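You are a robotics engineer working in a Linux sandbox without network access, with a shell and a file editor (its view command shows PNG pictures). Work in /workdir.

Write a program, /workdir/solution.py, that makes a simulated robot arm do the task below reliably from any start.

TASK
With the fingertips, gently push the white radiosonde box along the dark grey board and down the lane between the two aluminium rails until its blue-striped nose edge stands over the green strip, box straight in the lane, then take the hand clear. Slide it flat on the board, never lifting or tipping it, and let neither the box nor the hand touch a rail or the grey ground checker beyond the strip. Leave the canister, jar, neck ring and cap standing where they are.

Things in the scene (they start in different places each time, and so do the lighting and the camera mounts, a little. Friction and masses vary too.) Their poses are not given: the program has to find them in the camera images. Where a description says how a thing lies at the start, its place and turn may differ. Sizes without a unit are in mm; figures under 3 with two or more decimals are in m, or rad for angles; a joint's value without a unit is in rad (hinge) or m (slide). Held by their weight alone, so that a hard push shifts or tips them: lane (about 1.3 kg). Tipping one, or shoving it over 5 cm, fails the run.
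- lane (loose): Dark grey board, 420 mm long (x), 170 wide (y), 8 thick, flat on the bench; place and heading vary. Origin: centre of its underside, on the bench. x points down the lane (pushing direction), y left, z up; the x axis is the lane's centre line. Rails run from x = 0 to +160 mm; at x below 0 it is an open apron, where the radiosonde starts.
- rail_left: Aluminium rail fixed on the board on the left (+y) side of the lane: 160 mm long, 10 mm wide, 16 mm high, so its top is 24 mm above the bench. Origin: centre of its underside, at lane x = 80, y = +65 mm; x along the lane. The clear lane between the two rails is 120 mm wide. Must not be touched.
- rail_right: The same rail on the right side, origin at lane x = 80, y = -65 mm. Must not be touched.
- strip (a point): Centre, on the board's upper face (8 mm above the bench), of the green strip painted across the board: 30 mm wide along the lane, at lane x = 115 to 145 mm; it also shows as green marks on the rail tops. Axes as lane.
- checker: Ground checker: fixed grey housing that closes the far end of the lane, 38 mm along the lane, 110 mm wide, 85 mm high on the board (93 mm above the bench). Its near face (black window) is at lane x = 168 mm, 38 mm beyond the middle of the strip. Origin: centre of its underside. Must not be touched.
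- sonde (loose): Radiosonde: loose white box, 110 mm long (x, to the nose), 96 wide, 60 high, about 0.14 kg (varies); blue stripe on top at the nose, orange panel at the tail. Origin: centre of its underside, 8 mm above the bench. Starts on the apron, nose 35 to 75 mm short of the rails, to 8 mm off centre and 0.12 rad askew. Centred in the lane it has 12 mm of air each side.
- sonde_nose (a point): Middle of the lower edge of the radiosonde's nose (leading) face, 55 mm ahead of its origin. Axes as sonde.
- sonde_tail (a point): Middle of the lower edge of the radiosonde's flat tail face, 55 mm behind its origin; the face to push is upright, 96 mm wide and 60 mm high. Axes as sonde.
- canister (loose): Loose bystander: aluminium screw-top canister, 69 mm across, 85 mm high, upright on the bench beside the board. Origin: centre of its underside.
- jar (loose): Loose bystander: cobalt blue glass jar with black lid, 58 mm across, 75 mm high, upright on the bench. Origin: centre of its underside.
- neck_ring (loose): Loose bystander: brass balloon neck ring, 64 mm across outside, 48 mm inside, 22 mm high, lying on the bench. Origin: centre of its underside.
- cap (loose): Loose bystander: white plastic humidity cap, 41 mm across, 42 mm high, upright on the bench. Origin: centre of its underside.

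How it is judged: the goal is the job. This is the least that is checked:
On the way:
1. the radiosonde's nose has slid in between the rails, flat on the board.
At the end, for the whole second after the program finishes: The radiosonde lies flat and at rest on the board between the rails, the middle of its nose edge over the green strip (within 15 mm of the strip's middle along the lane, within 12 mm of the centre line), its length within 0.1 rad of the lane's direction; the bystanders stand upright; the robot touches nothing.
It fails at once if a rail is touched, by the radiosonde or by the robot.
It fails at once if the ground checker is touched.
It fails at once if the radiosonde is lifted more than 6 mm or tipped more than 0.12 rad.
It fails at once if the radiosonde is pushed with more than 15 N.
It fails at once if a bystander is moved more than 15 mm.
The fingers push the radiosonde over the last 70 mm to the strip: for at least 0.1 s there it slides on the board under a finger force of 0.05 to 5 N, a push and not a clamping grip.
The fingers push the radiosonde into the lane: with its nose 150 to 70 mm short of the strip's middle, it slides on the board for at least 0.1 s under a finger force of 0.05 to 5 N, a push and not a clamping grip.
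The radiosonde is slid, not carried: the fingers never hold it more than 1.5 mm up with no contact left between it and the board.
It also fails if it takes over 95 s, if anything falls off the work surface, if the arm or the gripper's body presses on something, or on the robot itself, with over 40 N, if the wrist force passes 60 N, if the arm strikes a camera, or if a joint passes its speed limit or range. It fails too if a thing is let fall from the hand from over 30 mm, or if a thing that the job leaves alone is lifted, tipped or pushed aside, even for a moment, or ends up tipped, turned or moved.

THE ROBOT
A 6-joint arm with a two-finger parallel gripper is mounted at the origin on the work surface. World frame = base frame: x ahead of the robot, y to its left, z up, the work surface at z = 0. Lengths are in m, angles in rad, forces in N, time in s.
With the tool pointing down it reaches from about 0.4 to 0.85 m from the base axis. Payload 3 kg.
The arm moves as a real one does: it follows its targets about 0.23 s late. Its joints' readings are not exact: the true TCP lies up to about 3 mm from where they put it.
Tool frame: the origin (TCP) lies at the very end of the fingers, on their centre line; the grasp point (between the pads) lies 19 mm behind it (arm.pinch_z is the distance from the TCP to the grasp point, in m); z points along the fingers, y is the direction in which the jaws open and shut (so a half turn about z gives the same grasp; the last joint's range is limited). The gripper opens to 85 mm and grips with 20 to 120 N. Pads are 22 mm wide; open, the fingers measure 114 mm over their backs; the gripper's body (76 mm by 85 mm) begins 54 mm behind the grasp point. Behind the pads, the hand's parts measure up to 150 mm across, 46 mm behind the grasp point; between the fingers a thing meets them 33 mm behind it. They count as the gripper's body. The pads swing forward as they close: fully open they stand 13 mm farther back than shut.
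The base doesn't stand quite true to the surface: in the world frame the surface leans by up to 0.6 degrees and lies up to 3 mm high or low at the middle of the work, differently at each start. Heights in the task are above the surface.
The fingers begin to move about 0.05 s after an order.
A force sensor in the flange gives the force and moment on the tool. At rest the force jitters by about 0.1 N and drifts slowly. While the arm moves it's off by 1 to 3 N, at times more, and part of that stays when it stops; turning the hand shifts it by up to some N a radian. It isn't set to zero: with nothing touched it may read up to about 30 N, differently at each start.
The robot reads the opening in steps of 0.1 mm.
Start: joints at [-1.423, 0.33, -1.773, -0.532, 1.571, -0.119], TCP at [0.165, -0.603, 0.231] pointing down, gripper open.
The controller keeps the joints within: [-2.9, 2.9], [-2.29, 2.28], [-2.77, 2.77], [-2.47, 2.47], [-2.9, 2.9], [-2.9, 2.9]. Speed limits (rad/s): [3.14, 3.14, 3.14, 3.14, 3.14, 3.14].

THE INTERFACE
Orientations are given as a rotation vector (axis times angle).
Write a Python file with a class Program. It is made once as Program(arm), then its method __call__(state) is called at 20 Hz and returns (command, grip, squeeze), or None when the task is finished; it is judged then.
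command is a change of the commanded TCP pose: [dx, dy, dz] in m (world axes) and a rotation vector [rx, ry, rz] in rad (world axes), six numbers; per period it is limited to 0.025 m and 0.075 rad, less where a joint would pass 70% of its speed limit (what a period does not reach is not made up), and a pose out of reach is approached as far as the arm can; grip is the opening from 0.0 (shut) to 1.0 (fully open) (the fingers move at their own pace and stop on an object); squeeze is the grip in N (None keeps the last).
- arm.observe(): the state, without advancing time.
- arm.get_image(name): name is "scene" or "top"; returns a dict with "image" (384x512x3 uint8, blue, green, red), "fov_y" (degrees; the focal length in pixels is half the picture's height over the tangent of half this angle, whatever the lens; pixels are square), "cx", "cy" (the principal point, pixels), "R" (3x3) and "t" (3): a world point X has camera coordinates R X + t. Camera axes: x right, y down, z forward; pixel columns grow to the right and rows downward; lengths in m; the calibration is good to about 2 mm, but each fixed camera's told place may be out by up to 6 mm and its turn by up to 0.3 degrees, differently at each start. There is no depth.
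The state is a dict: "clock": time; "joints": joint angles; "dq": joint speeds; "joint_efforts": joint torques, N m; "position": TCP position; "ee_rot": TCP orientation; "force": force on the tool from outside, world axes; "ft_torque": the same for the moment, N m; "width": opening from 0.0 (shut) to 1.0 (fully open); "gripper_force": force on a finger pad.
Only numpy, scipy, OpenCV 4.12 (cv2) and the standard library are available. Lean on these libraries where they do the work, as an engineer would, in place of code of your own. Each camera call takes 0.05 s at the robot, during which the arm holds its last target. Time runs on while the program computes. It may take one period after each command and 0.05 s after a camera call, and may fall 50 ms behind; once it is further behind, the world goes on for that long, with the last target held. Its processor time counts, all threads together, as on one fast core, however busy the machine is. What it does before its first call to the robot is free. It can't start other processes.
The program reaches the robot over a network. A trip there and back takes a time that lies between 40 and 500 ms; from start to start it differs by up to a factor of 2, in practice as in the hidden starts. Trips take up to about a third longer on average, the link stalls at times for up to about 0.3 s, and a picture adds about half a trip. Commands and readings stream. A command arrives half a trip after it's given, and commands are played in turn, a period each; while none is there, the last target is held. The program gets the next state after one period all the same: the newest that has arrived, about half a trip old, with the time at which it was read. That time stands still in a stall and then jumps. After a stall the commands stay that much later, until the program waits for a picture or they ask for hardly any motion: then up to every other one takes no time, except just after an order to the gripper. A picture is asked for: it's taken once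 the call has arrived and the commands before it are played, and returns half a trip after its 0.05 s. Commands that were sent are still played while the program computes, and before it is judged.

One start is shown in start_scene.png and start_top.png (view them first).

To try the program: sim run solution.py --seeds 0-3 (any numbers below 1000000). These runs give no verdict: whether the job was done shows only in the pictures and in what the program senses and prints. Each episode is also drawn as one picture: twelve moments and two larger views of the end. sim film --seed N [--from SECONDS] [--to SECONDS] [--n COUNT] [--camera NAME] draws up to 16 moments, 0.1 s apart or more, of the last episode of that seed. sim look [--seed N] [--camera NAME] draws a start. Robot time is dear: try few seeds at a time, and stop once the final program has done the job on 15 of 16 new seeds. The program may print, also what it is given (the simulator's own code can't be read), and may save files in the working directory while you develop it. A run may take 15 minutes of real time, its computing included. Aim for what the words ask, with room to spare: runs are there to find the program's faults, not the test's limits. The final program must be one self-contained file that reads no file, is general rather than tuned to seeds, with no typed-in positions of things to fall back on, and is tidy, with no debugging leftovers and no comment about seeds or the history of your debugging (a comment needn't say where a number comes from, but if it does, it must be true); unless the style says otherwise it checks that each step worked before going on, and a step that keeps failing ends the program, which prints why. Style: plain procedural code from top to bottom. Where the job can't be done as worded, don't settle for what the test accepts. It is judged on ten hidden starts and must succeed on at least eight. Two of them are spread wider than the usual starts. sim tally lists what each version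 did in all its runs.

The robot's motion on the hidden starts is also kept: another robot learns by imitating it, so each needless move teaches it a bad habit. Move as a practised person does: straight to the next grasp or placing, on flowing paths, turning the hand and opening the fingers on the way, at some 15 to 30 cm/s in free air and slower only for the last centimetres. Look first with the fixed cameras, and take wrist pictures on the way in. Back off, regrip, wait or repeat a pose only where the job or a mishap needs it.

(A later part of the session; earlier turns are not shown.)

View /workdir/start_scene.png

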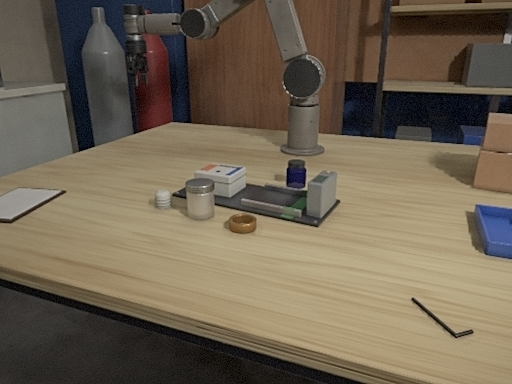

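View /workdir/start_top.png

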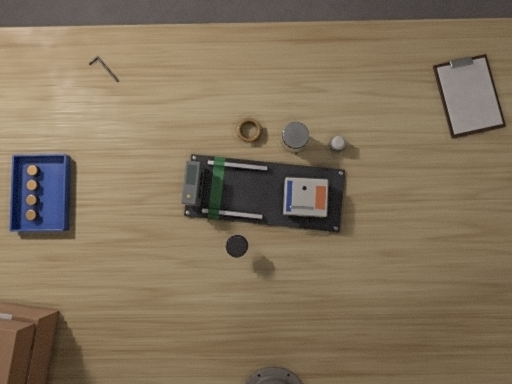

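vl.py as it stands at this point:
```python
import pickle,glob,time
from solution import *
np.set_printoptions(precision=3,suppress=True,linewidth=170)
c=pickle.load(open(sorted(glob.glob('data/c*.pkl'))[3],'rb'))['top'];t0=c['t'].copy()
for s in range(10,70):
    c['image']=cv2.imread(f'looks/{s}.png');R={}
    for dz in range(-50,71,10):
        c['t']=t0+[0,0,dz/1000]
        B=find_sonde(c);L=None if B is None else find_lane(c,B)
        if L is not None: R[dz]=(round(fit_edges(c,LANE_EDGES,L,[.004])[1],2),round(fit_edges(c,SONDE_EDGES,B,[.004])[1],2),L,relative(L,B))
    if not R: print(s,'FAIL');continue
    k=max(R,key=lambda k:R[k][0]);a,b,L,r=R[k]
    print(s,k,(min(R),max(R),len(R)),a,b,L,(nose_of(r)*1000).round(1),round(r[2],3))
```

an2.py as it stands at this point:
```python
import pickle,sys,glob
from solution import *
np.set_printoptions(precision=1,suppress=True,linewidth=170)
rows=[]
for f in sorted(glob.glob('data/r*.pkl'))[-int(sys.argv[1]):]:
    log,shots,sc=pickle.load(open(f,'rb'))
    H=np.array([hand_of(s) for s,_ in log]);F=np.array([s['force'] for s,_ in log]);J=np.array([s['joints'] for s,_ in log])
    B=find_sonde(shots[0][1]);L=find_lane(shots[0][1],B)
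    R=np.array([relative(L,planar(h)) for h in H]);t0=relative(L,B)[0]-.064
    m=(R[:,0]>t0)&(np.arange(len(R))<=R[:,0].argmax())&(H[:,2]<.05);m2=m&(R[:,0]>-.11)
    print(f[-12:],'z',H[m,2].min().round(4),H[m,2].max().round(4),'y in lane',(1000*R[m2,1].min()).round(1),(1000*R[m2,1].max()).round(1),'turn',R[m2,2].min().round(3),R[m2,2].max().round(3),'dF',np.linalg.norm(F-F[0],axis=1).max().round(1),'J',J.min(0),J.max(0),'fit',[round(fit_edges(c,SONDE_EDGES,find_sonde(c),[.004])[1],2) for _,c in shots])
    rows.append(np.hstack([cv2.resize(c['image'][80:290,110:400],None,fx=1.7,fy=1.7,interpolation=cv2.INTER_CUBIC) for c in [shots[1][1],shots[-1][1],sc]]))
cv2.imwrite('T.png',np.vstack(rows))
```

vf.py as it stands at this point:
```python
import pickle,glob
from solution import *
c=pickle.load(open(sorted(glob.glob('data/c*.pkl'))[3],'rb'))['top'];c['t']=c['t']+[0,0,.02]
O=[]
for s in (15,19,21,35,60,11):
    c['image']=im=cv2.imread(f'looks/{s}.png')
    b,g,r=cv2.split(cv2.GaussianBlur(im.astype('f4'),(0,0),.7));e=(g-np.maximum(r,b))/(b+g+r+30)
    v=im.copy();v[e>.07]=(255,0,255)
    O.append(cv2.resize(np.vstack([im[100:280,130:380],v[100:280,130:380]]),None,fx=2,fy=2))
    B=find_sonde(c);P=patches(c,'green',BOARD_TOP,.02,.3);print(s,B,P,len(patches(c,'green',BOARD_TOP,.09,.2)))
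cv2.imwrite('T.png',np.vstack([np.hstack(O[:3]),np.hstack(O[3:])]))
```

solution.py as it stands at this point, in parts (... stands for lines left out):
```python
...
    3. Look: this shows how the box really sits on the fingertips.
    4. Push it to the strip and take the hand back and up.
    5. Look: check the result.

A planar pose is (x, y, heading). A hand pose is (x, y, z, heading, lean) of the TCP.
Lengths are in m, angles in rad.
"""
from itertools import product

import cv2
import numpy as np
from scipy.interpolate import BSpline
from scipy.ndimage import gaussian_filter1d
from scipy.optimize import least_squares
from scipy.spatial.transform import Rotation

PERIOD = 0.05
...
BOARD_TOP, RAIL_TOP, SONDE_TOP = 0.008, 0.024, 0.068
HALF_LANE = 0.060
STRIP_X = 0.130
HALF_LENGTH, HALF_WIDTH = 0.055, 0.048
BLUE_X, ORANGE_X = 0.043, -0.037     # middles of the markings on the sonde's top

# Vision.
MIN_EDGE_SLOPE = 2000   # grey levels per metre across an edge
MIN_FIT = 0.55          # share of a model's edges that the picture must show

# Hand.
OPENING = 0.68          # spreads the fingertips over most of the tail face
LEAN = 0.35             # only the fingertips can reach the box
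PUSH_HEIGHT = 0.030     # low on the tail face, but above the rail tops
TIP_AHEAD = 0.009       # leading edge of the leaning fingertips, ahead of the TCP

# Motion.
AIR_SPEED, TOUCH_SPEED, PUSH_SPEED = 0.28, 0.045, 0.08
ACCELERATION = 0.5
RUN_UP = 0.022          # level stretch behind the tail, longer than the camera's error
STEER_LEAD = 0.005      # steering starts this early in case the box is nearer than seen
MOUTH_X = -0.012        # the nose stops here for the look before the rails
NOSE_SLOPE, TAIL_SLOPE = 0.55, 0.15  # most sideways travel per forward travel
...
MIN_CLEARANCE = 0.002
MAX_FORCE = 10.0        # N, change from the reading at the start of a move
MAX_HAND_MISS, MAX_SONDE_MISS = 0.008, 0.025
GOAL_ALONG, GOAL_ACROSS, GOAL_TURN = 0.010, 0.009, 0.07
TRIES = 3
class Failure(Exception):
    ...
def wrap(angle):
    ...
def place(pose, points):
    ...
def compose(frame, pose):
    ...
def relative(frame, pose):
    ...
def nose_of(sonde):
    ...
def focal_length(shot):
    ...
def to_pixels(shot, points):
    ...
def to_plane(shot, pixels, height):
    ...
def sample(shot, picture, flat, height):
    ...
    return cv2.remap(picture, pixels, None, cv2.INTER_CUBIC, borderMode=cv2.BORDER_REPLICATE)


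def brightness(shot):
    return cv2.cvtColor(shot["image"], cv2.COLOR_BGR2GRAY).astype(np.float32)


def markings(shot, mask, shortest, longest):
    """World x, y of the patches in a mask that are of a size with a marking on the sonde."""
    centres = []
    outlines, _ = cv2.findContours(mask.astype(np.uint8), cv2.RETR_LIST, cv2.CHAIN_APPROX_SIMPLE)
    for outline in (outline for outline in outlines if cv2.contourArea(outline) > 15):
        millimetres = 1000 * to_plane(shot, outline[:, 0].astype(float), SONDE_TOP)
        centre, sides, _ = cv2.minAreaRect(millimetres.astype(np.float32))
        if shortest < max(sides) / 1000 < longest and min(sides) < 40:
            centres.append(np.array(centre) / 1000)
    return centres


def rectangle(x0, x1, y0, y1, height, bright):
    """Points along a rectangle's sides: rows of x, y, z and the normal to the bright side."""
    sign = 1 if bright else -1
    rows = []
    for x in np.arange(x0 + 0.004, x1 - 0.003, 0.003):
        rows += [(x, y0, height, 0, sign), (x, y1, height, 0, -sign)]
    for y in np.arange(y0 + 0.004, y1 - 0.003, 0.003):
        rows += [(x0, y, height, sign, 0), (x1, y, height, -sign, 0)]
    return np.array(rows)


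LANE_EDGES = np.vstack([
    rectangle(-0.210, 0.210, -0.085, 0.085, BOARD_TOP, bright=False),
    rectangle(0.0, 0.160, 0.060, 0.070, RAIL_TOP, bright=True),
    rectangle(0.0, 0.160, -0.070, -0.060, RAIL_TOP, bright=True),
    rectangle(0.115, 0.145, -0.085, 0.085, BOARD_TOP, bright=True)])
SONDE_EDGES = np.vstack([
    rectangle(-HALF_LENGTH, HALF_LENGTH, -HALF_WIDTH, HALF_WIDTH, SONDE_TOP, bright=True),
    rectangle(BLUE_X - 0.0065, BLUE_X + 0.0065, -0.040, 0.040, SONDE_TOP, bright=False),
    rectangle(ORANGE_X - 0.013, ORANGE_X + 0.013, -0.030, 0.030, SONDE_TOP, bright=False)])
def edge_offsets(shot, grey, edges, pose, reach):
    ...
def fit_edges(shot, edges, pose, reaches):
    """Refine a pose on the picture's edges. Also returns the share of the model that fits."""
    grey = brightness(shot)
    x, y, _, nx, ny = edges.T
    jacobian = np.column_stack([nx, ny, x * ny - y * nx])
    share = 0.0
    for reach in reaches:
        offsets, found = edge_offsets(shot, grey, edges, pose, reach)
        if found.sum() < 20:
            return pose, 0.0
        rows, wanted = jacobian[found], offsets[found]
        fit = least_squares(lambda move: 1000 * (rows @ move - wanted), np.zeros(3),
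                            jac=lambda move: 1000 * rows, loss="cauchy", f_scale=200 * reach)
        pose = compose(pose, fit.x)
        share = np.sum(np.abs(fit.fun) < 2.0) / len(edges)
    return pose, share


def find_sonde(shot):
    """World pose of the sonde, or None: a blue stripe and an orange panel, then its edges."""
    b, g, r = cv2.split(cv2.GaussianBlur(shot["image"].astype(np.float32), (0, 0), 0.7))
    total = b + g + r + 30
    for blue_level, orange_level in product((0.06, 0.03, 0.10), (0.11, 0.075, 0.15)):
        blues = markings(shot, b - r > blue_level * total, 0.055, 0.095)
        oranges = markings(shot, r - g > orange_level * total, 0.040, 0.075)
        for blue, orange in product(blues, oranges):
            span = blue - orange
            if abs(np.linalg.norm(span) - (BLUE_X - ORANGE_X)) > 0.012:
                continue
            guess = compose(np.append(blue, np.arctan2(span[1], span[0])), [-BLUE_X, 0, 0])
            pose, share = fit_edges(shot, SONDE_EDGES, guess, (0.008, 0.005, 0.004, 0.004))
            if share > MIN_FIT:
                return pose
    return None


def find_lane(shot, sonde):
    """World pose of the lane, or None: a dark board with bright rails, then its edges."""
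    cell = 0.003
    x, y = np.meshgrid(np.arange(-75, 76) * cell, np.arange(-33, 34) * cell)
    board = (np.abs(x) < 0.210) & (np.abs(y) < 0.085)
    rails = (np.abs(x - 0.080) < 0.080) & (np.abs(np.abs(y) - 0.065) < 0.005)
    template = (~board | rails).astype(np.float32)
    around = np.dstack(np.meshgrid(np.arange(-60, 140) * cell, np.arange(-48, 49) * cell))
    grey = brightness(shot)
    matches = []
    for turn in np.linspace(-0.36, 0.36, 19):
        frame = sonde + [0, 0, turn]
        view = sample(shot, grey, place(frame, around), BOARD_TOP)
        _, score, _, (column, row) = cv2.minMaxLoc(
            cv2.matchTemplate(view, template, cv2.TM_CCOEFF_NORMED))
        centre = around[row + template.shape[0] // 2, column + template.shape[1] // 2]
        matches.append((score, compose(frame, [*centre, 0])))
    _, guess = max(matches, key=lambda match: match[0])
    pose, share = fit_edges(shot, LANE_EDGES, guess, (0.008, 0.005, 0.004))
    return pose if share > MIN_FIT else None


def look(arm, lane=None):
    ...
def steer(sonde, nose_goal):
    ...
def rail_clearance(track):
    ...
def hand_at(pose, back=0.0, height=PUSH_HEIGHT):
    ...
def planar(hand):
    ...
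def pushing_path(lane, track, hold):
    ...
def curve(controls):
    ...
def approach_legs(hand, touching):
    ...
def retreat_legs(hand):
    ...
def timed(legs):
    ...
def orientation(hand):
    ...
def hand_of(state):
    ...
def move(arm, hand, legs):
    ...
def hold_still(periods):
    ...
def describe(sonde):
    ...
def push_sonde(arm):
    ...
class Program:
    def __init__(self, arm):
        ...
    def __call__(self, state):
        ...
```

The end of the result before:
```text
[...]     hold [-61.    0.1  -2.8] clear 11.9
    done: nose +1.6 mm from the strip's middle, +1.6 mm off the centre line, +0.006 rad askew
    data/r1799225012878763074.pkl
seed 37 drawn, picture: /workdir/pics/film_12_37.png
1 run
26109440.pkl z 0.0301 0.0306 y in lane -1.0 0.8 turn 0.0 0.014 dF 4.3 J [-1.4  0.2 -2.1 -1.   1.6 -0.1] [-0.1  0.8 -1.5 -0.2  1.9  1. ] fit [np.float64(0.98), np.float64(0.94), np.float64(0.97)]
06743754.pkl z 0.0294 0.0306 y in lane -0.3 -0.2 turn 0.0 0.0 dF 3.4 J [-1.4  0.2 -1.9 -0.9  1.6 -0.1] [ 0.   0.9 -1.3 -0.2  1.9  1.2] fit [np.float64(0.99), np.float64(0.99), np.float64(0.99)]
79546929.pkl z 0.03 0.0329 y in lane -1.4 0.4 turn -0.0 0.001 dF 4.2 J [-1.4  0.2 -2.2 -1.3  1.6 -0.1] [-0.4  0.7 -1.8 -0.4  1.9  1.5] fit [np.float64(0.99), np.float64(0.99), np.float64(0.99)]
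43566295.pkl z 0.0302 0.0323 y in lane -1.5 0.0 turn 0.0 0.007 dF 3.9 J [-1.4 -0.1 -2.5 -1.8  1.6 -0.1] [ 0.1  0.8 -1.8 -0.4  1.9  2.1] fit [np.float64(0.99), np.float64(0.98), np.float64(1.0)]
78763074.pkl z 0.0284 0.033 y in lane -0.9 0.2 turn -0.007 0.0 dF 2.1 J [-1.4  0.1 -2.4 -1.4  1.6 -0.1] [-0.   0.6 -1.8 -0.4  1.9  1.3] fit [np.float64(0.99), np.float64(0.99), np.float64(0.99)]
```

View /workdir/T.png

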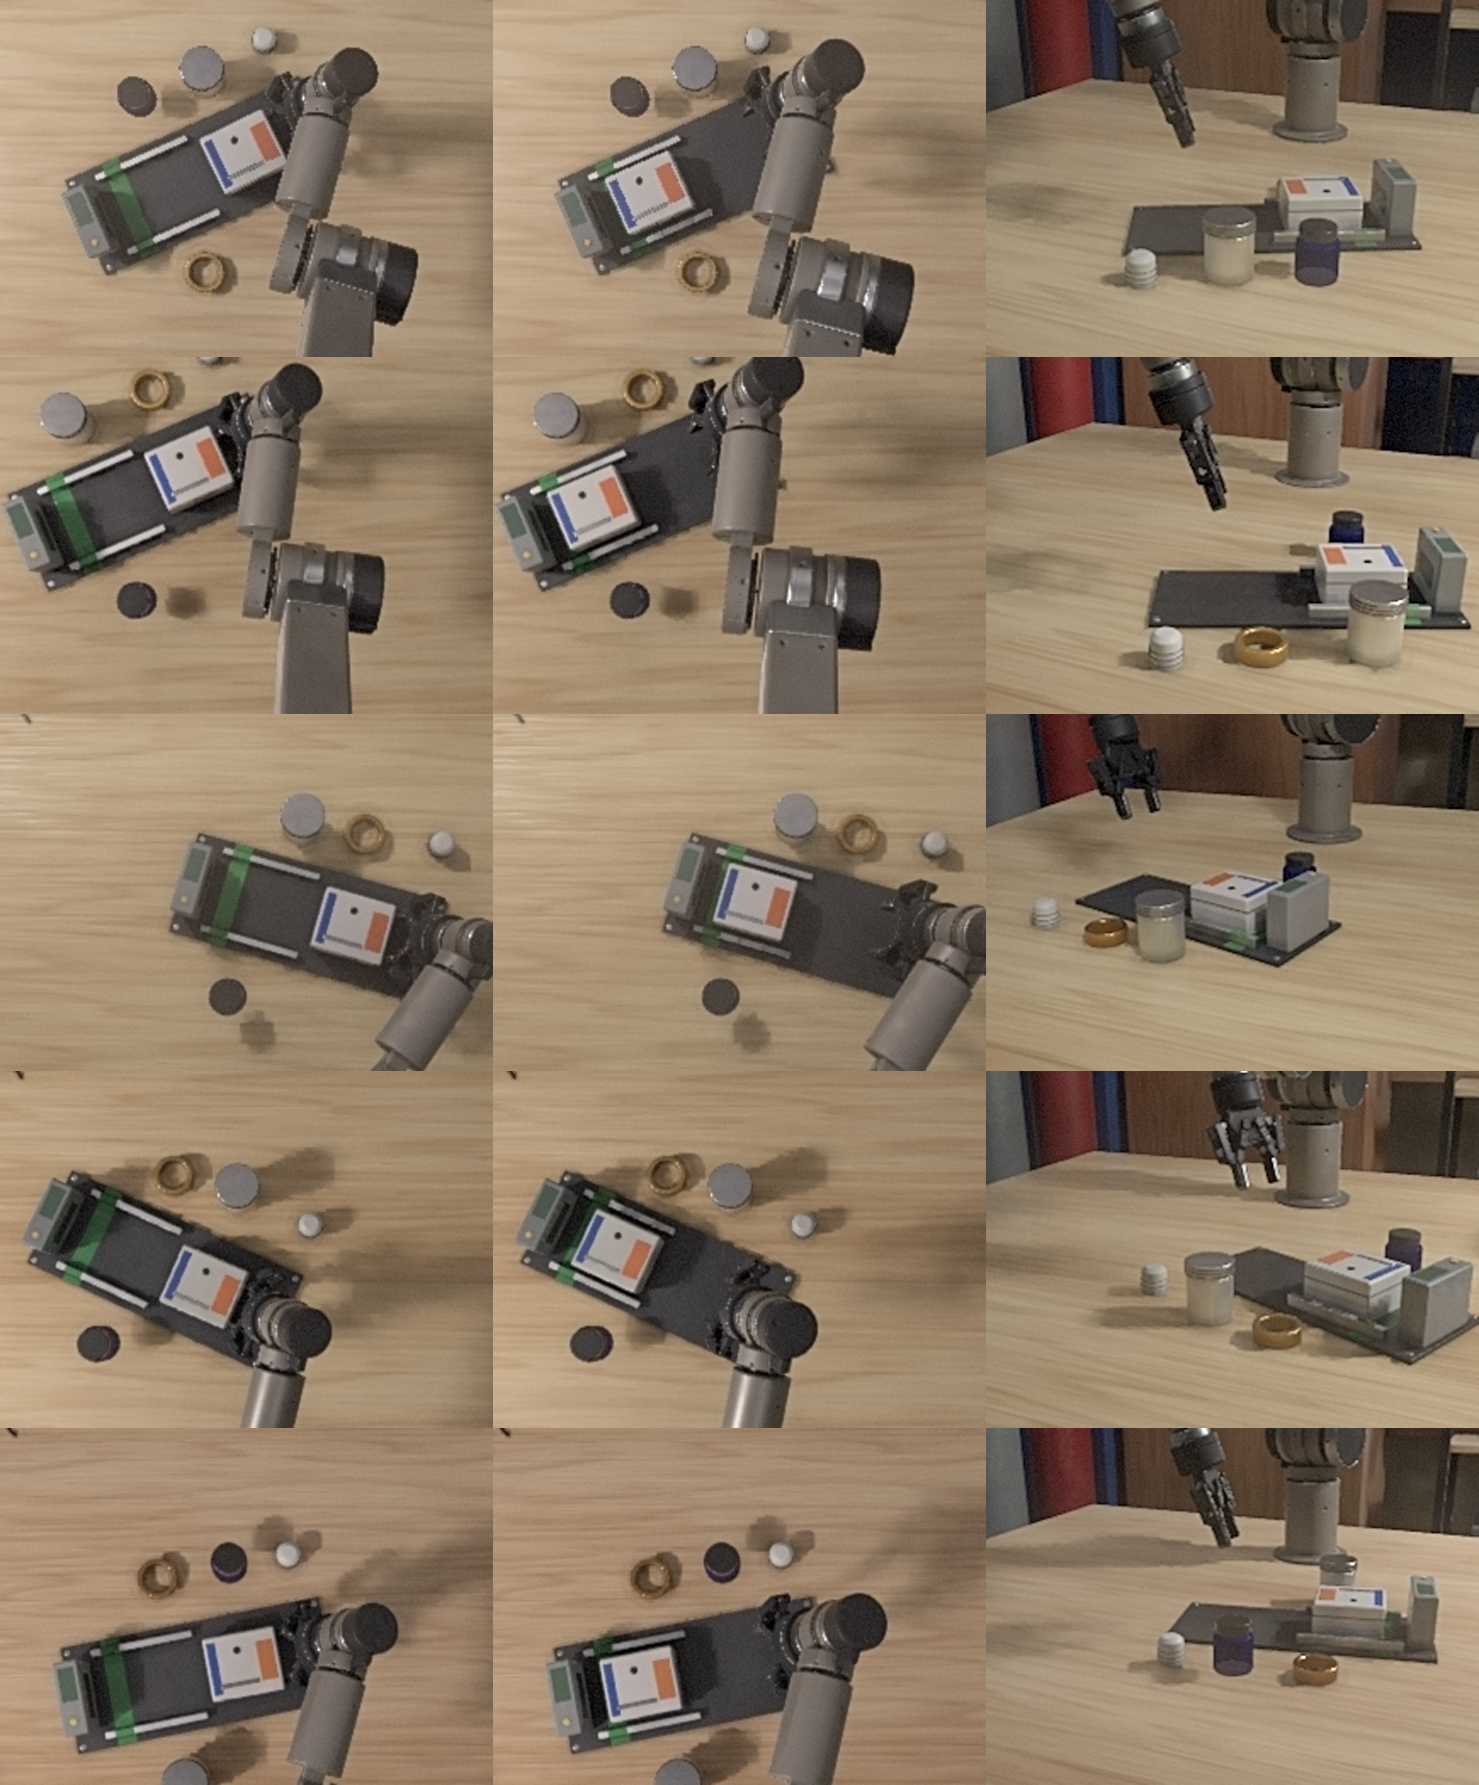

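```bash
cd /workdir; python3 - <<'E'
s=open('solution.py').read()
a=s.index('def markings');b=s.index('def rectangle')
s=s[:a]+'''def stripes(shot, mask):
    """Poses, heading across the patch, of the patches in a mask shaped like the blue stripe."""
    poses = []
    outlines, _ = cv2.findContours(mask.astype(np.uint8), cv2.RETR_LIST, cv2.CHAIN_APPROX_SIMPLE)
    for outline in outlines:
        if cv2.contourArea(outline) < 15:
            continue
        millimetres = 1000 * to_plane(shot, outline[:, 0].astype(float), SONDE_TOP)
        (x, y), sides, degrees = cv2.minAreaRect(millimetres.astype(np.float32))
        if 60 < max(sides) < 95 and min(sides) < 25:
            heading = np.radians(degrees if sides[0] < sides[1] else degrees + 90)
            poses.append(np.array([x / 1000, y / 1000, heading]))
    return poses


'''+s[b:]
a=s.index('def find_sonde');b=s.index('def find_lane')
s=s[:a]+'''def find_sonde(shot):
    """World pose of the sonde, or None: a blue stripe, then the edges on either side of it."""
    b, g, r = cv2.split(cv2.GaussianBlur(shot["image"].astype(np.float32), (0, 0), 0.7))
    blueness = (b - r) / (b + g + r + 30)
    for level in (0.06, 0.03, 0.10, 0.14):
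        fits = []
        for stripe in stripes(shot, blueness > level):
            for turn in (0, np.pi):
                guess = compose(stripe + [0, 0, turn], [-BLUE_X, 0, 0])
                fits.append(fit_edges(shot, SONDE_EDGES, guess, (0.008, 0.005, 0.004, 0.004)))
        pose, share = max(fits, key=lambda fit: fit[1], default=(None, 0))
        if share > MIN_FIT:
            return pose
    return None


'''+s[b:]
s=s.replace('from itertools import product\n\n','').replace("TIP_AHEAD = 0.009","TIP_AHEAD = 0.008")
import shutil;shutil.copy('solution.py','prev.py')
open('solution.py','w').write(s)
E
python3 vl.py | awk '{print $2}' | grep -c FAIL
python3 - <<'E'
import pickle,glob,time,prev
from solution import *
np.set_printoptions(precision=1,suppress=True,linewidth=200)
S=[pickle.load(open(f,'rb'))['top'] for f in sorted(glob.glob('data/c*.pkl'))]+[c for f in glob.glob('data/r*.pkl') for _,c in pickle.load(open(f,'rb'))[1]]
for c in S:
    B=prev.find_sonde(c);im=c['image'].astype('f4');g=im.mean(2,keepdims=True)
    oc=im.copy();q=place(B,[[-.07,-.02],[0,.07],[-.12,.12]]);cv2.fillPoly(oc,[to_pixels(c,np.c_[q,[.068]*3]).astype('i4')],(120,125,135))
    o=[]
    for nm,v in dict(same=im,dark=im*.45,desat=g+(im-g)*.5,haze=im*.55+60,warm=im*[.8,1,1.15],cool=im*[1.2,1,.85],bright=im*1.5,blur=cv2.GaussianBlur(im,(0,0),1.),occl=oc).items():
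        c['image']=np.clip(v,0,255).astype('u1');b=find_sonde(c)
        o.append(np.nan if b is None else 1000*np.linalg.norm(nose_of(b)-nose_of(B)))
    print(np.array(o))
E
# stress test: a prelude skews the box beyond the stated range, then the real program runs; its first push is cut 20 mm short
cat solution.py - logtail.py > stress.py <<'E'

_real=push_sonde; _steer=steer
def push_sonde(arm):
    global steer
    lane,sonde=look(arm); hand=hand_of(arm.observe()); lane[2]=hand[3]+wrap(lane[2]-hand[3])
    sg=np.sign(sonde[2]); goal=np.array([-0.030-0.055,sg*0.012,sg*0.18])
    path=pushing_path(lane,np.linspace(sonde,goal,100),np.array([-0.063,0,0]))
    hand=yield from move(arm,hand,approach_legs(hand,path[0])+[(path,TOUCH_SPEED)])
    hand=yield from move(arm,hand,retreat_legs(hand)); yield from hold_still(12)
    n=[0]
    def steer(s,g):
        n[0]+=1; t=_steer(s,g-(0.02 if n[0]==2 else 0)); print('steer',describe(s),'clear %.1f'%(1000*rail_clearance(t))); return t
    yield from _real(arm)
E
sim run stress.py --seeds 59;sim run stress.py --seeds 13; python3 an2.py 2
```

View /workdir/T.png

```text
0
[0.  0.  0.  0.  nan 0.  0.1 0.3 0.1]
[0.  0.  0.  0.  0.  0.  0.  0.1 0. ]
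[0.  0.  0.  0.  0.  0.  0.4 0.2 0.1]
[0.  0.  0.  0.  0.  0.  0.1 0.3 0. ]
[0.  0.  0.  0.  0.  0.  0.  0.4 0.1]
[0.  0.  0.  0.  0.  0.  0.1 0.5 0.4]
[0.  0.  0.  0.  0.  0.  0.  0.1 0. ]
[  0.    0.    0.    0.    0.  128.3   0.1   0.1   0.1]
[0.  0.  0.  0.  0.  0.  0.1 0.2 0.2]
[0.  0.  0.  0.  nan 0.  0.1 0.3 0.1]
[  0.    0.    0.    0.    nan 128.2   0.1   0.4   0.1]
[0.  0.  0.  0.  nan 0.1 0.3 0.9 0. ]
[0.  0.  0.  0.  0.  0.  0.  0.2 0.1]
[0.  0.  0.  0.  nan 0.  0.2 0.2 0.1]
[0.  0.  0.  0.  nan 0.  0.  0.5 0.3]
[0.  0.1 0.  0.  nan 0.  0.  0.1 0.1]
[  0.    0.    0.    0.    nan 128.3   0.    0.2   0.2]
[0.  0.  0.  0.1 nan 0.1 0.1 0.2 0.2]
[ 0.  0.  0.  0. nan  0.  0.  0.  0.]
[0.  0.  0.  0.  nan 0.1 0.2 0.1 0.2]
[0.  0.  0.  0.  nan 0.  0.2 0.7 0.2]
[0.  0.  0.  0.  0.  0.  0.  0.2 0.1]
[0.  0.  0.  0.  0.  0.  0.  0.2 0.1]
[0.  0.  0.  0.  0.  0.  0.1 0.2 0.1]
seed 59: ran (22.39 s, 0.17 s of it while the program computed)
  peaks (forces smoothed over 0.04 s; joint_speed as a share of its limit): {'wrist_N': 1.42, 'joint_speed': 0.31}
  printed:
    start: nose -162.5 mm from the strip's middle, +18.5 mm off the centre line, +0.177 rad askew
    steer nose -167.4 mm from the strip's middle, +17.6 mm off the centre line, +0.177 rad askew clear 16.2
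    mouth: nose -146.0 mm from the strip's middle, +10.8 mm off the centre line, +0.097 rad askew
    steer nose -146.0 mm from the strip's middle, +10.8 mm off the centre line, +0.097 rad askew clear 8.5
    steer nose -18.7 mm from the strip's middle, +0.8 mm off the centre line, +0.001 rad askew clear 11.2
    done: nose +0.1 mm from the strip's middle, +0.6 mm off the centre line, -0.002 rad askew
    data/r1799225285449868842.pkl
seed 59 drawn, picture: /workdir/pics/film_13_59.png
1 run
seed 13: ran (14.52 s, 0.34 s of it while the program computed)
  peaks (forces smoothed over 0.04 s; joint_speed as a share of its limit): {'wrist_N': 1.33, 'joint_speed': 0.36}
  printed:
    start: nose -148.6 mm from the strip's middle, -20.8 mm off the centre line, -0.177 rad askew
    steer nose -153.5 mm from the strip's middle, -19.9 mm off the centre line, -0.177 rad askew clear 18.4
    mouth: nose -138.6 mm from the strip's middle, -18.0 mm off the centre line, -0.146 rad askew
    steer nose -138.6 mm from the strip's middle, -18.0 mm off the centre line, -0.146 rad askew clear 0.0
    stopped: the radiosonde would not clear the rails
    data/r1799225311618090296.pkl
seed 13 drawn, picture: /workdir/pics/film_14_13.png
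1 run
49868842.pkl z 0.0275 0.0475 y in lane -4.3 2.6 turn -0.003 0.015 dF 4.3 J [-1.4  0.2 -2.4 -1.4  1.6 -0.1] [-0.3  0.6 -1.8 -0.4  1.9  1.4] fit [np.float64(0.86), np.float64(0.95), np.float64(0.98), np.float64(0.99), np.float64(0.99)]
Traceback (most recent call last):
  File "/workdir/an2.py", line 11, in <module>
    print(f[-12:],'z',H[m,2].min().round(4),H[m,2].max().round(4),'y in lane',(1000*R[m2,1].min()).round(1),(1000*R[m2,1].max()).round(1),'turn',R[m2,2].min().round(3),R[m2,2].max().round(3),'dF',np.linalg.norm(F-F[0],axis=1).max().round(1),'J',J.min(0),J.max(0),'fit',[round(fit_edges(c,SONDE_EDGES,find_sonde(c),[.004])[1],2) for _,c in shots])
                                                                                    ~~~~~~~~~~~^^
ValueError: zero-size array to reduction operation minimum which has no identity
```

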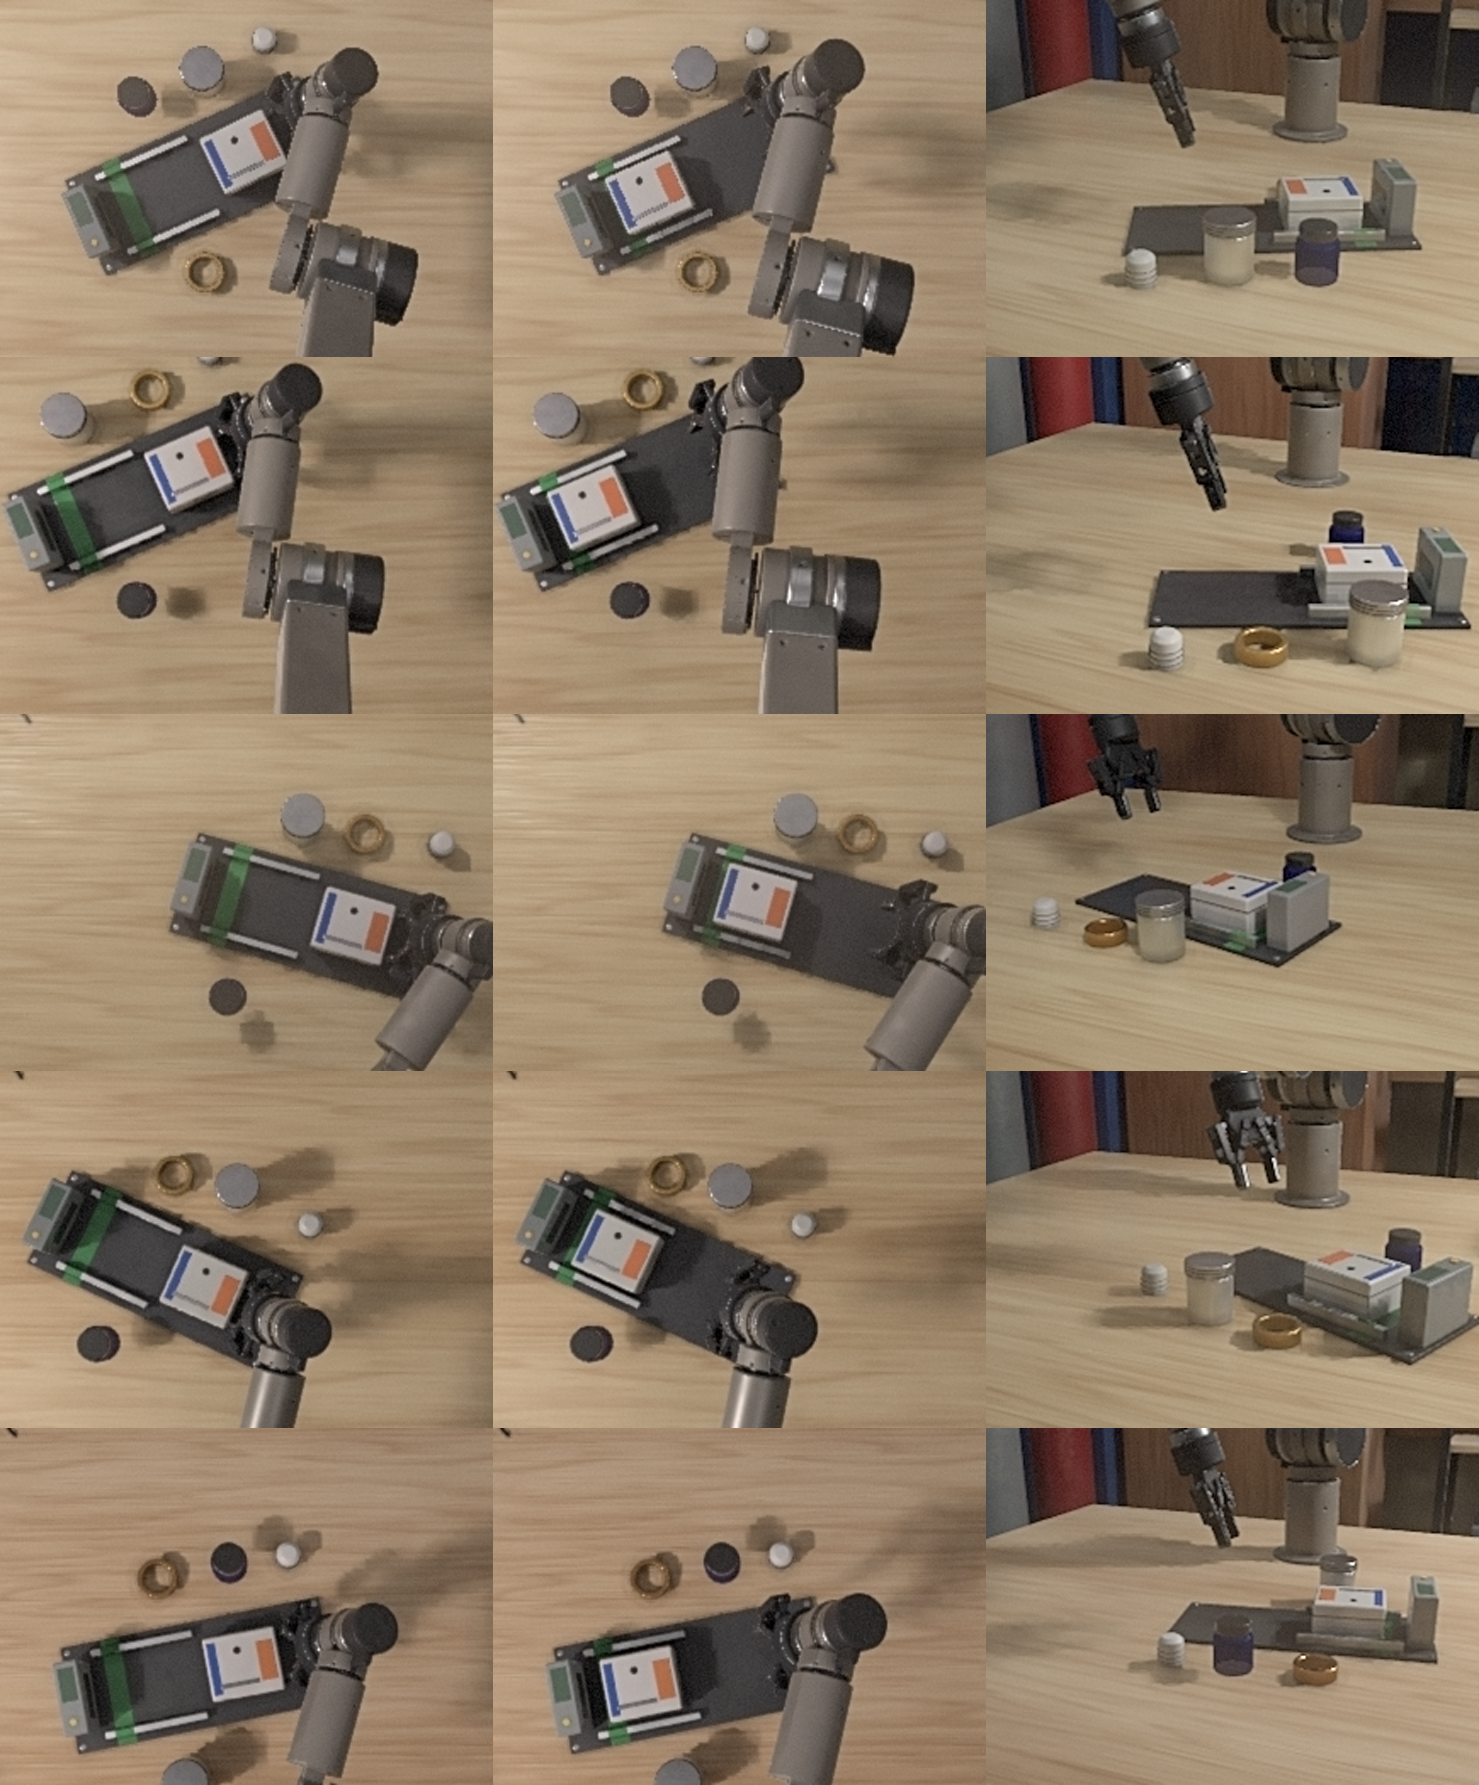

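```bash
cd /workdir; python3 - <<'E'
import pickle,glob
from solution import *
np.set_printoptions(precision=4,suppress=True,linewidth=200)
log,shots,sc=pickle.load(open(sorted(glob.glob('data/r*.pkl'))[-1],'rb'))
for st,c in shots:
    B=find_sonde(c);L=find_lane(c,B);print(st['clock'],L,describe(relative(L,B)),fit_edges(c,LANE_EDGES,L,[.004])[1],'hand',relative(L,planar(hand_of(st))),'hold',relative(B,planar(hand_of(st))))
for s,r in log[55::4]: print(round(s['clock'],2),relative(L,planar(hand_of(s))),s['position'][2].round(4))
cv2.imwrite('T.png',np.vstack([np.hstack([cv2.resize(c['image'][80:290,130:400],None,fx=3,fy=3,interpolation=cv2.INTER_CUBIC) for c in p]) for p in([shots[0][1],shots[1][1]],[shots[2][1],sc])]))
E
```

View /workdir/T.png

```text
0.4417 [0.5273 0.0712 1.3541] nose -202.7 mm from the strip's middle, +0.2 mm off the centre line, -0.120 rad askew 0.8743093922651933 hand [-0.736   0.2093  0.4834] hold [-0.6285  0.1284  0.6031]
7.8167 [0.5258 0.0644 1.3539] nose -148.6 mm from the strip's middle, -20.8 mm off the centre line, -0.177 rad askew 0.7265193370165746 hand [-0.2681  0.0223 -0.1797] hold [-0.1982 -0.0014 -0.003 ]
10.8083 [0.5273 0.0715 1.354 ] nose -145.9 mm from the strip's middle, -18.0 mm off the centre line, -0.146 rad askew 0.819060773480663 hand [-0.1364  0.0013 -0.1369] hold [-0.0671  0.0016  0.0088]
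3.33 [-0.3121  0.0404 -0.0626] 0.1556
3.53 [-0.2742  0.0261 -0.103 ] 0.1221
3.69 [-0.2566  0.0212 -0.1144] 0.0863
3.92 [-0.2344  0.0184 -0.1185] 0.0478
4.12 [-0.2168  0.0166 -0.119 ] 0.0357
4.33 [-0.2051  0.0156 -0.1193] 0.032
4.53 [-0.1956  0.0146 -0.12  ] 0.0309
4.71 [-0.1875  0.0128 -0.1256] 0.0306
4.92 [-0.1779  0.0108 -0.1369] 0.03
5.13 [-0.1687  0.0093 -0.149 ] 0.0293
5.32 [-0.1613  0.0055 -0.1598] 0.0298
5.52 [-0.1534  0.0017 -0.1713] 0.0303
5.69 [-0.1491 -0.0001 -0.1773] 0.0304
5.92 [-0.1485 -0.0005 -0.1787] 0.0305
6.11 [-0.1606 -0.0002 -0.177 ] 0.034
6.32 [-0.185   0.0024 -0.1788] 0.0495
6.49 [-0.2111  0.0103 -0.1794] 0.0721
6.71 [-0.2438  0.0161 -0.1798] 0.1062
6.78 [-0.2524  0.0179 -0.1799] 0.1158
7.13 [-0.272   0.0221 -0.1797] 0.1376
8.15 [-0.2754  0.0224 -0.1798] 0.1406
8.38 [-0.2754  0.0224 -0.1797] 0.1406
8.59 [-0.2754  0.0224 -0.1797] 0.1406
8.76 [-0.2756  0.022  -0.1798] 0.1409
8.92 [-0.2693  0.0189 -0.1822] 0.1374
9.15 [-0.2438  0.0146 -0.1797] 0.1152
9.35 [-0.2198  0.0095 -0.1789] 0.0814
9.57 [-0.1963  0.0055 -0.1789] 0.0473
9.79 [-0.1758  0.003  -0.179 ] 0.0344
9.99 [-0.1625  0.0023 -0.1775] 0.0313
10.88 [-0.1363  0.0012 -0.1359] 0.0288
11.12 [-0.1361  0.0012 -0.1348] 0.0287
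11.32 [-0.1361  0.001  -0.1345] 0.029
11.51 [-0.136   0.0006 -0.1339] 0.0299
11.72 [-0.1376  0.0008 -0.1274] 0.0309
11.9 [-0.152   0.0005 -0.1302] 0.0362
12.1 [-0.1796  0.0035 -0.1317] 0.0547
```

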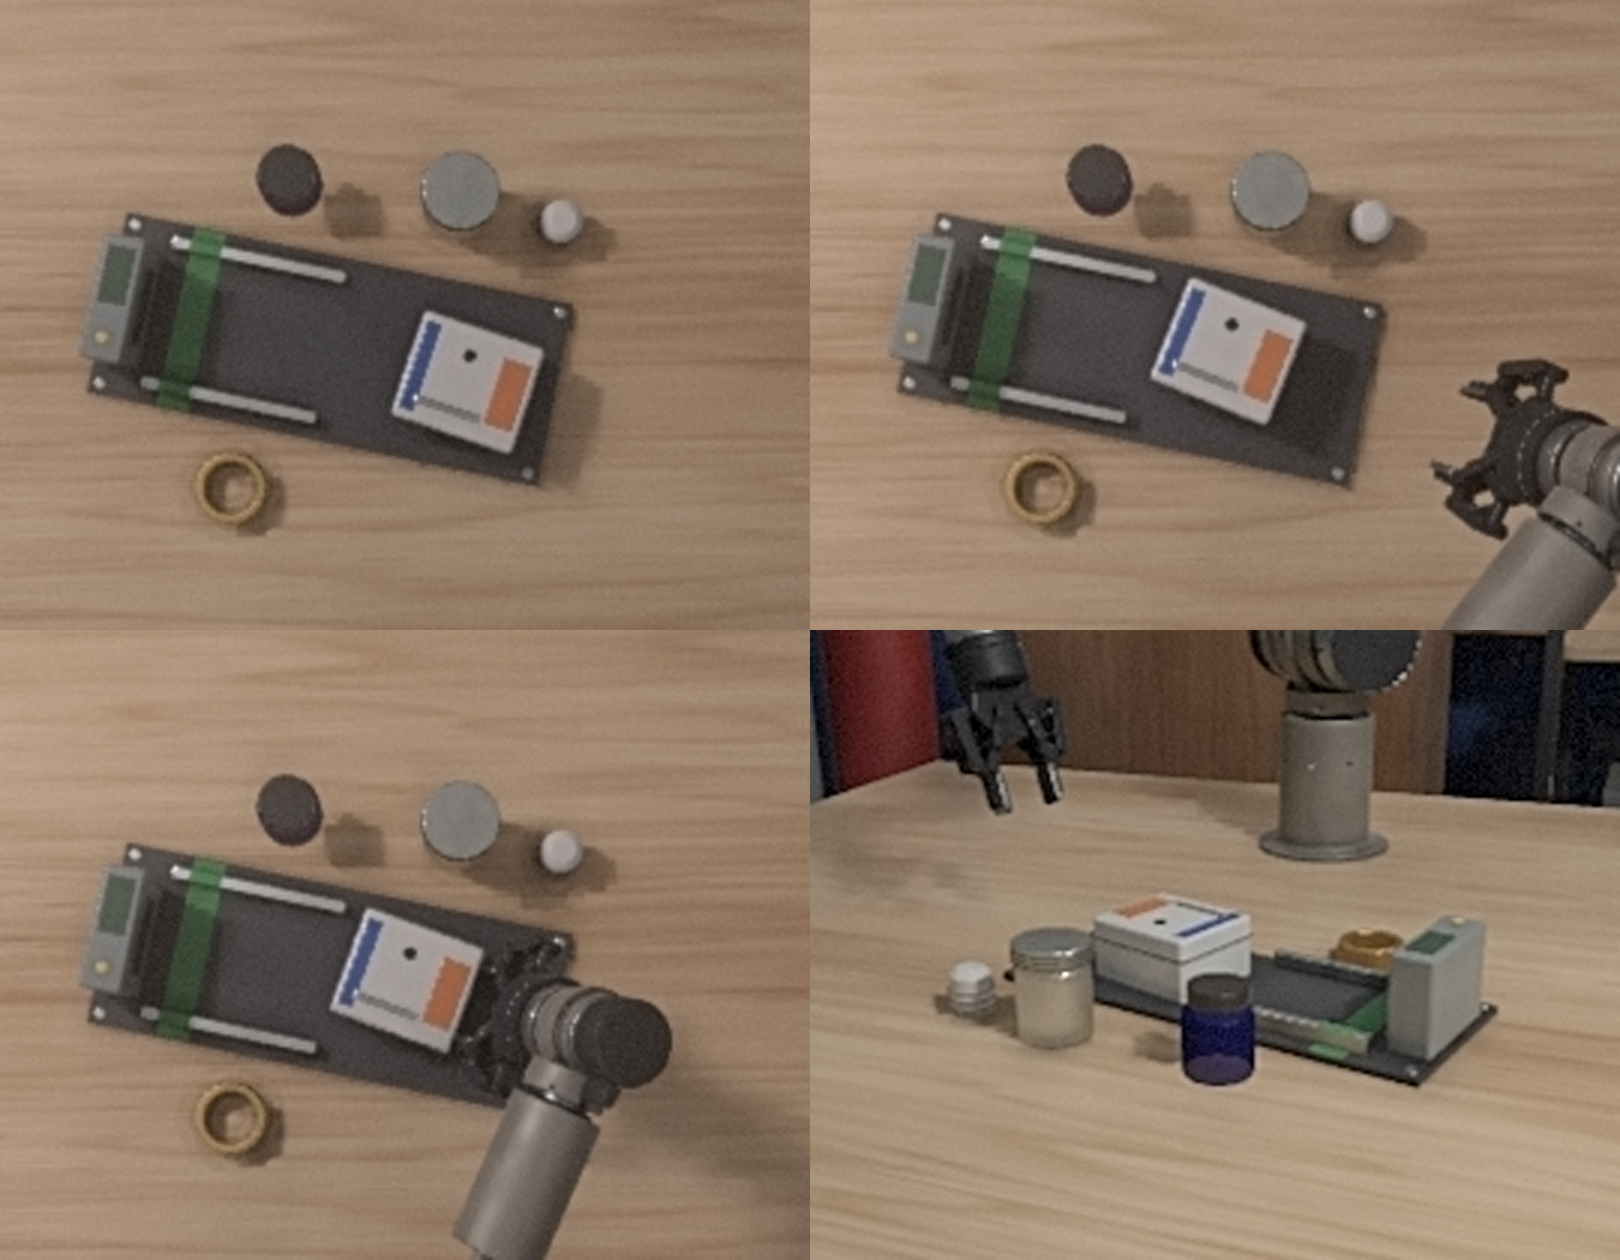

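```bash
cd /workdir; python3 - <<'E'
s=open('solution.py').read()
a=s.index('def find_sonde');b=s.index('def find_lane')
s=s[:a]+'''def best_fit(fits):
    """The pose of the best of some (pose, share) fits, or None if even that one is poor."""
    pose, share = max(fits, key=lambda fit: fit[1], default=(None, 0))
    return pose if share > MIN_FIT else None


def find_sonde(shot):
    """World pose of the sonde, or None: a blue stripe with orange behind it, then its edges."""
    b, g, r = cv2.split(cv2.GaussianBlur(shot["image"].astype(np.float32), (0, 0), 0.7))
    blueness = (b - r) / (b + g + r + 30)
    redness = (r - g) / (b + g + r + 30)
    fits = []
    for level in (-0.02, 0.02, 0.06, 0.10, 0.14):
        for stripe in stripes(shot, blueness > level):
            for turn in (0, np.pi):
                guess = compose(stripe + [0, 0, turn], [-BLUE_X, 0, 0])
                panel = place(guess, [[[ORANGE_X, 0]]])
                if sample(shot, redness, panel, SONDE_TOP).item() > 0.04:
                    fits.append(fit_edges(shot, SONDE_EDGES, guess, (0.008, 0.005, 0.004)))
    return best_fit(fits)


'''+s[b:]
s=s.replace('''    pose, share = fit_edges(shot, LANE_EDGES, guess, (0.008, 0.005, 0.004))
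    return pose if share > MIN_FIT else None
''','''    rough, _ = fit_edges(shot, LANE_EDGES, guess, (0.010, 0.006))
    # Shadows at the board's ends can pass for edges, so try several places along the lane.
    return best_fit([fit_edges(shot, LANE_EDGES, compose(rough, [shift, 0, 0]), (0.005, 0.004))
                     for shift in np.linspace(-0.015, 0.015, 7)])
''')
s=s.replace('''    _, guess = max(matches, key=lambda match: match[0])''','''    _, guess = max(matches, key=lambda match: match[0])''')
open('solution.py','w').write(s)
E
python3 - <<'E'
import pickle,glob,time,prev,solution
from solution import *
np.set_printoptions(precision=1,suppress=True,linewidth=200)
S=[pickle.load(open(f,'rb'))['top'] for f in sorted(glob.glob('data/c*.pkl'))]+[c for f in glob.glob('data/r*.pkl') for _,c in pickle.load(open(f,'rb'))[1]]
W=[]
for c in S:
    c=dict(c);B=prev.find_sonde(c);im=c['image'].astype('f4');g=im.mean(2,keepdims=True)
    oc=im.copy();q=place(B,[[-.07,-.02],[0,.07],[-.12,.12]]);cv2.fillPoly(oc,[to_pixels(c,np.c_[q,[.068]*3]).astype('i4')],(120,125,135))
    o=[]
    for nm,v in dict(same=im,dark=im*.45,desat=g+(im-g)*.5,haze=im*.55+60,warm=im*[.8,1,1.15],cool=im*[1.2,1,.85],bright=im*1.5,blur=cv2.GaussianBlur(im,(0,0),1.),occl=oc).items():
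        c['image']=np.clip(v,0,255).astype('u1');t=time.process_time();b=find_sonde(c);t=time.process_time()-t
        o.append(np.nan if b is None else 1000*np.linalg.norm(nose_of(b)-nose_of(B)))
    W.append(o+[t*1000])
print(np.isnan(W).sum(0),np.nanmax(W,0))
log,shots,sc=pickle.load(open(sorted(glob.glob('data/r*.pkl'))[-1],'rb'))
for st,c in shots: t=time.process_time();print(find_lane(c,find_sonde(c))*1000,time.process_time()-t)
# lane: compare with an exhaustive multi-start on the 60 start pictures
c=S[3];t0=c['t'].copy();E=[];of=solution.fit_edges
for s in range(10,70):
    c['image']=cv2.imread(f'looks/{s}.png');R=[]
    for dz in range(-20,41,10):
        c['t']=t0+[0,0,dz/1000];B=find_sonde(c);L=find_lane(c,B) if B is not None else None
        if L is not None:R.append((of(c,LANE_EDGES,L,[.004])[1],dz))
    dz=max(R)[1]
    for e in(-8,0,8):
        c['t']=t0+[0,0,(dz+e)/1000];B=find_sonde(c);G=[]
        solution.fit_edges=lambda *a:(G.append(a[2]),of(*a))[1]
        L=find_lane(c,B);solution.fit_edges=of
        X=best_fit([of(c,LANE_EDGES,compose(L,[x,y,0]),(.005,.004,.004)) for x in np.arange(-.024,.025,.004) for y in(-.008,0,.008)])
        E.append(np.r_[relative(X,L),relative(X,G[0])]*1000)
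print(np.abs(E).max(0),np.percentile(np.abs(E),95,axis=0))
E
```

```text
[0 0 0 0 0 0 0 0 0 0] [  0.    0.1   0.1   0.1   0.1   0.1   0.3   1.    0.4 178. ]
[ 527.3   71.1 1354. ] 0.5643813119999948
[ 527.3   71.2 1354.1] 0.6507215419999994
[ 527.3   71.5 1353.8] 0.6784821250000022
[ 8.9  0.5  2.1 20.8  3.9 32.9] [ 0.8  0.2  1.1  9.6  2.9 21.8]
```

```bash
cd /workdir; python3 - <<'E'
s=open('solution.py').read()
s=s.replace('''    template = (~board | rails).astype(np.float32)
''','''    checker = (x > 0.172) & (np.abs(y) < 0.057)
    template = np.select([checker, rails, board], [0.6, 1, 0], 1).astype(np.float32)
''').replace("np.linspace(-0.015, 0.015, 7)","np.linspace(-0.018, 0.018, 7)").replace("compose(rough, [shift, 0, 0]), (0.005, 0.004))","compose(rough, [shift, 0, 0]), (0.006, 0.004))")
s=s.replace("(-0.02, 0.02, 0.06, 0.10, 0.14)","(0.06, 0.02, 0.10, -0.02, 0.14)").replace('''(0.008, 0.005, 0.004)))
    return best_fit(fits)''','''(0.008, 0.005, 0.004)))
        if any(share > GOOD_FIT for _, share in fits):
            break
    return best_fit(fits)''').replace('''picture must show
''','''picture must show
GOOD_FIT = 0.80         # share that ends the search
''')
open('solution.py','w').write(s)
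E
cat > vl2.py <<'E'
import pickle,glob,time,prev,solution
from solution import *
np.set_printoptions(precision=1,suppress=True,linewidth=200)
S=[pickle.load(open(f,'rb'))['top'] for f in sorted(glob.glob('data/c*.pkl'))]
log,shots,sc=pickle.load(open(sorted(glob.glob('data/r*.pkl'))[-1],'rb'))
for st,c in shots: t=time.process_time();print(find_lane(c,find_sonde(c))*1000,time.process_time()-t)
c=S[3];t0=c['t'].copy();E=[];of=solution.fit_edges
for s in range(10,70):
    c['image']=cv2.imread(f'looks/{s}.png');R=[]
    for dz in range(-20,41,10):
        c['t']=t0+[0,0,dz/1000];B=find_sonde(c);L=find_lane(c,B) if B is not None else None
        if L is not None:R.append((of(c,LANE_EDGES,L,[.004])[1],dz))
    dz=max(R)[1]
    for e in(-8,0,8):
        c['t']=t0+[0,0,(dz+e)/1000];B=find_sonde(c);G=[]
        solution.fit_edges=lambda *a:(G.append(a[2]),of(*a))[1]
        L=find_lane(c,B);solution.fit_edges=of
        X=best_fit([of(c,LANE_EDGES,compose(L,[x,y,0]),(.005,.004,.004)) for x in np.arange(-.024,.025,.004) for y in(0,)])
        E.append(np.r_[relative(X,L),relative(X,G[0])]*1000)
        if abs(E[-1][0])>2: print(s,e,E[-1],of(c,LANE_EDGES,L,[.004])[1],of(c,LANE_EDGES,X,[.004])[1])
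print(np.abs(E).max(0),np.percentile(np.abs(E),95,axis=0))
E
python3 vl2.py
```

```text
[ 538.8  123.7 1353.7] 0.3541203639999999
[ 527.3   71.2 1354.2] 0.34701506400000004
[ 527.3   71.5 1353.9] 0.37089414399999976
11 8 [27.3  0.   0.4 42.5 -0.2 -5.1] 0.6823204419889503 0.8839779005524862
13 8 [28.  -0.  -0.1 44.3 -0.8 -0.5] 0.649171270718232 0.8867403314917127
25 8 [ 18.6   0.   -0.4  47.9  -1.5 -14.7] 0.5883977900552486 0.6602209944751382
28 8 [25.5 -0.   0.1 32.3 -0.1 -9.3] 0.5897790055248618 0.6395027624309392
42 8 [ 18.4  -0.1  -1.4  34.6   0.5 -10.9] 0.6132596685082873 0.761049723756906
50 8 [19.9 -0.1  1.  30.8 -1.1 12. ] 0.6243093922651933 0.6933701657458563
53 8 [29.1  0.  -1.1 42.2 -0.5  5.4] 0.6450276243093923 0.8522099447513812
57 8 [26.6 -0.   0.  38.5  0.1 14.9] 0.6229281767955801 0.7403314917127072
63 8 [ 26.6  -0.    0.4  44.   -1.6 -15.1] 0.5580110497237569 0.6035911602209945
[29.1  0.1  1.4 47.9  3.6 32.7] [ 2.3  0.   0.5 14.6  2.8 21.8]
```

```bash
cd /workdir; python3 - <<'E'
s=open('solution.py').read()
s=s.replace('''    grey = brightness(shot)
    matches = []
''','''    # Paint out the white sonde, or the template's dark board would shy away from it.
    grey = brightness(shot)
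    top = place(sonde, 1.1 * np.array([[1, 1], [1, -1], [-1, -1], [-1, 1]]) * [HALF_LENGTH, HALF_WIDTH])
    outline = to_pixels(shot, np.column_stack([top, np.full(4, SONDE_TOP)]))
    ahead = sample(shot, grey, place(sonde, [[[HALF_LENGTH + 0.040, 0]]]), BOARD_TOP)
    cv2.fillConvexPoly(grey, outline.round().astype(np.int32), ahead.item())
    matches = []
''').replace('''    top = place(sonde, 1.1 * np.array([[1, 1], [1, -1], [-1, -1], [-1, 1]]) * [HALF_LENGTH, HALF_WIDTH])
''','''    corners = np.array([[1, 1], [1, -1], [-1, -1], [-1, 1]]) * [HALF_LENGTH, HALF_WIDTH]
    top = place(sonde, 1.1 * corners)
''')
open('solution.py','w').write(s)
E
python3 vl2.py
```

```text
[ 527.3   71.2 1354. ] 0.45072302200000003
[ 527.3   71.2 1354.2] 0.3069383539999999
[ 527.3   71.5 1353.8] 0.3142473560000001
[ 1.4  0.1  0.8  6.7  3.8 32.7] [ 0.3  0.   0.4  5.3  2.8 21.7]
```

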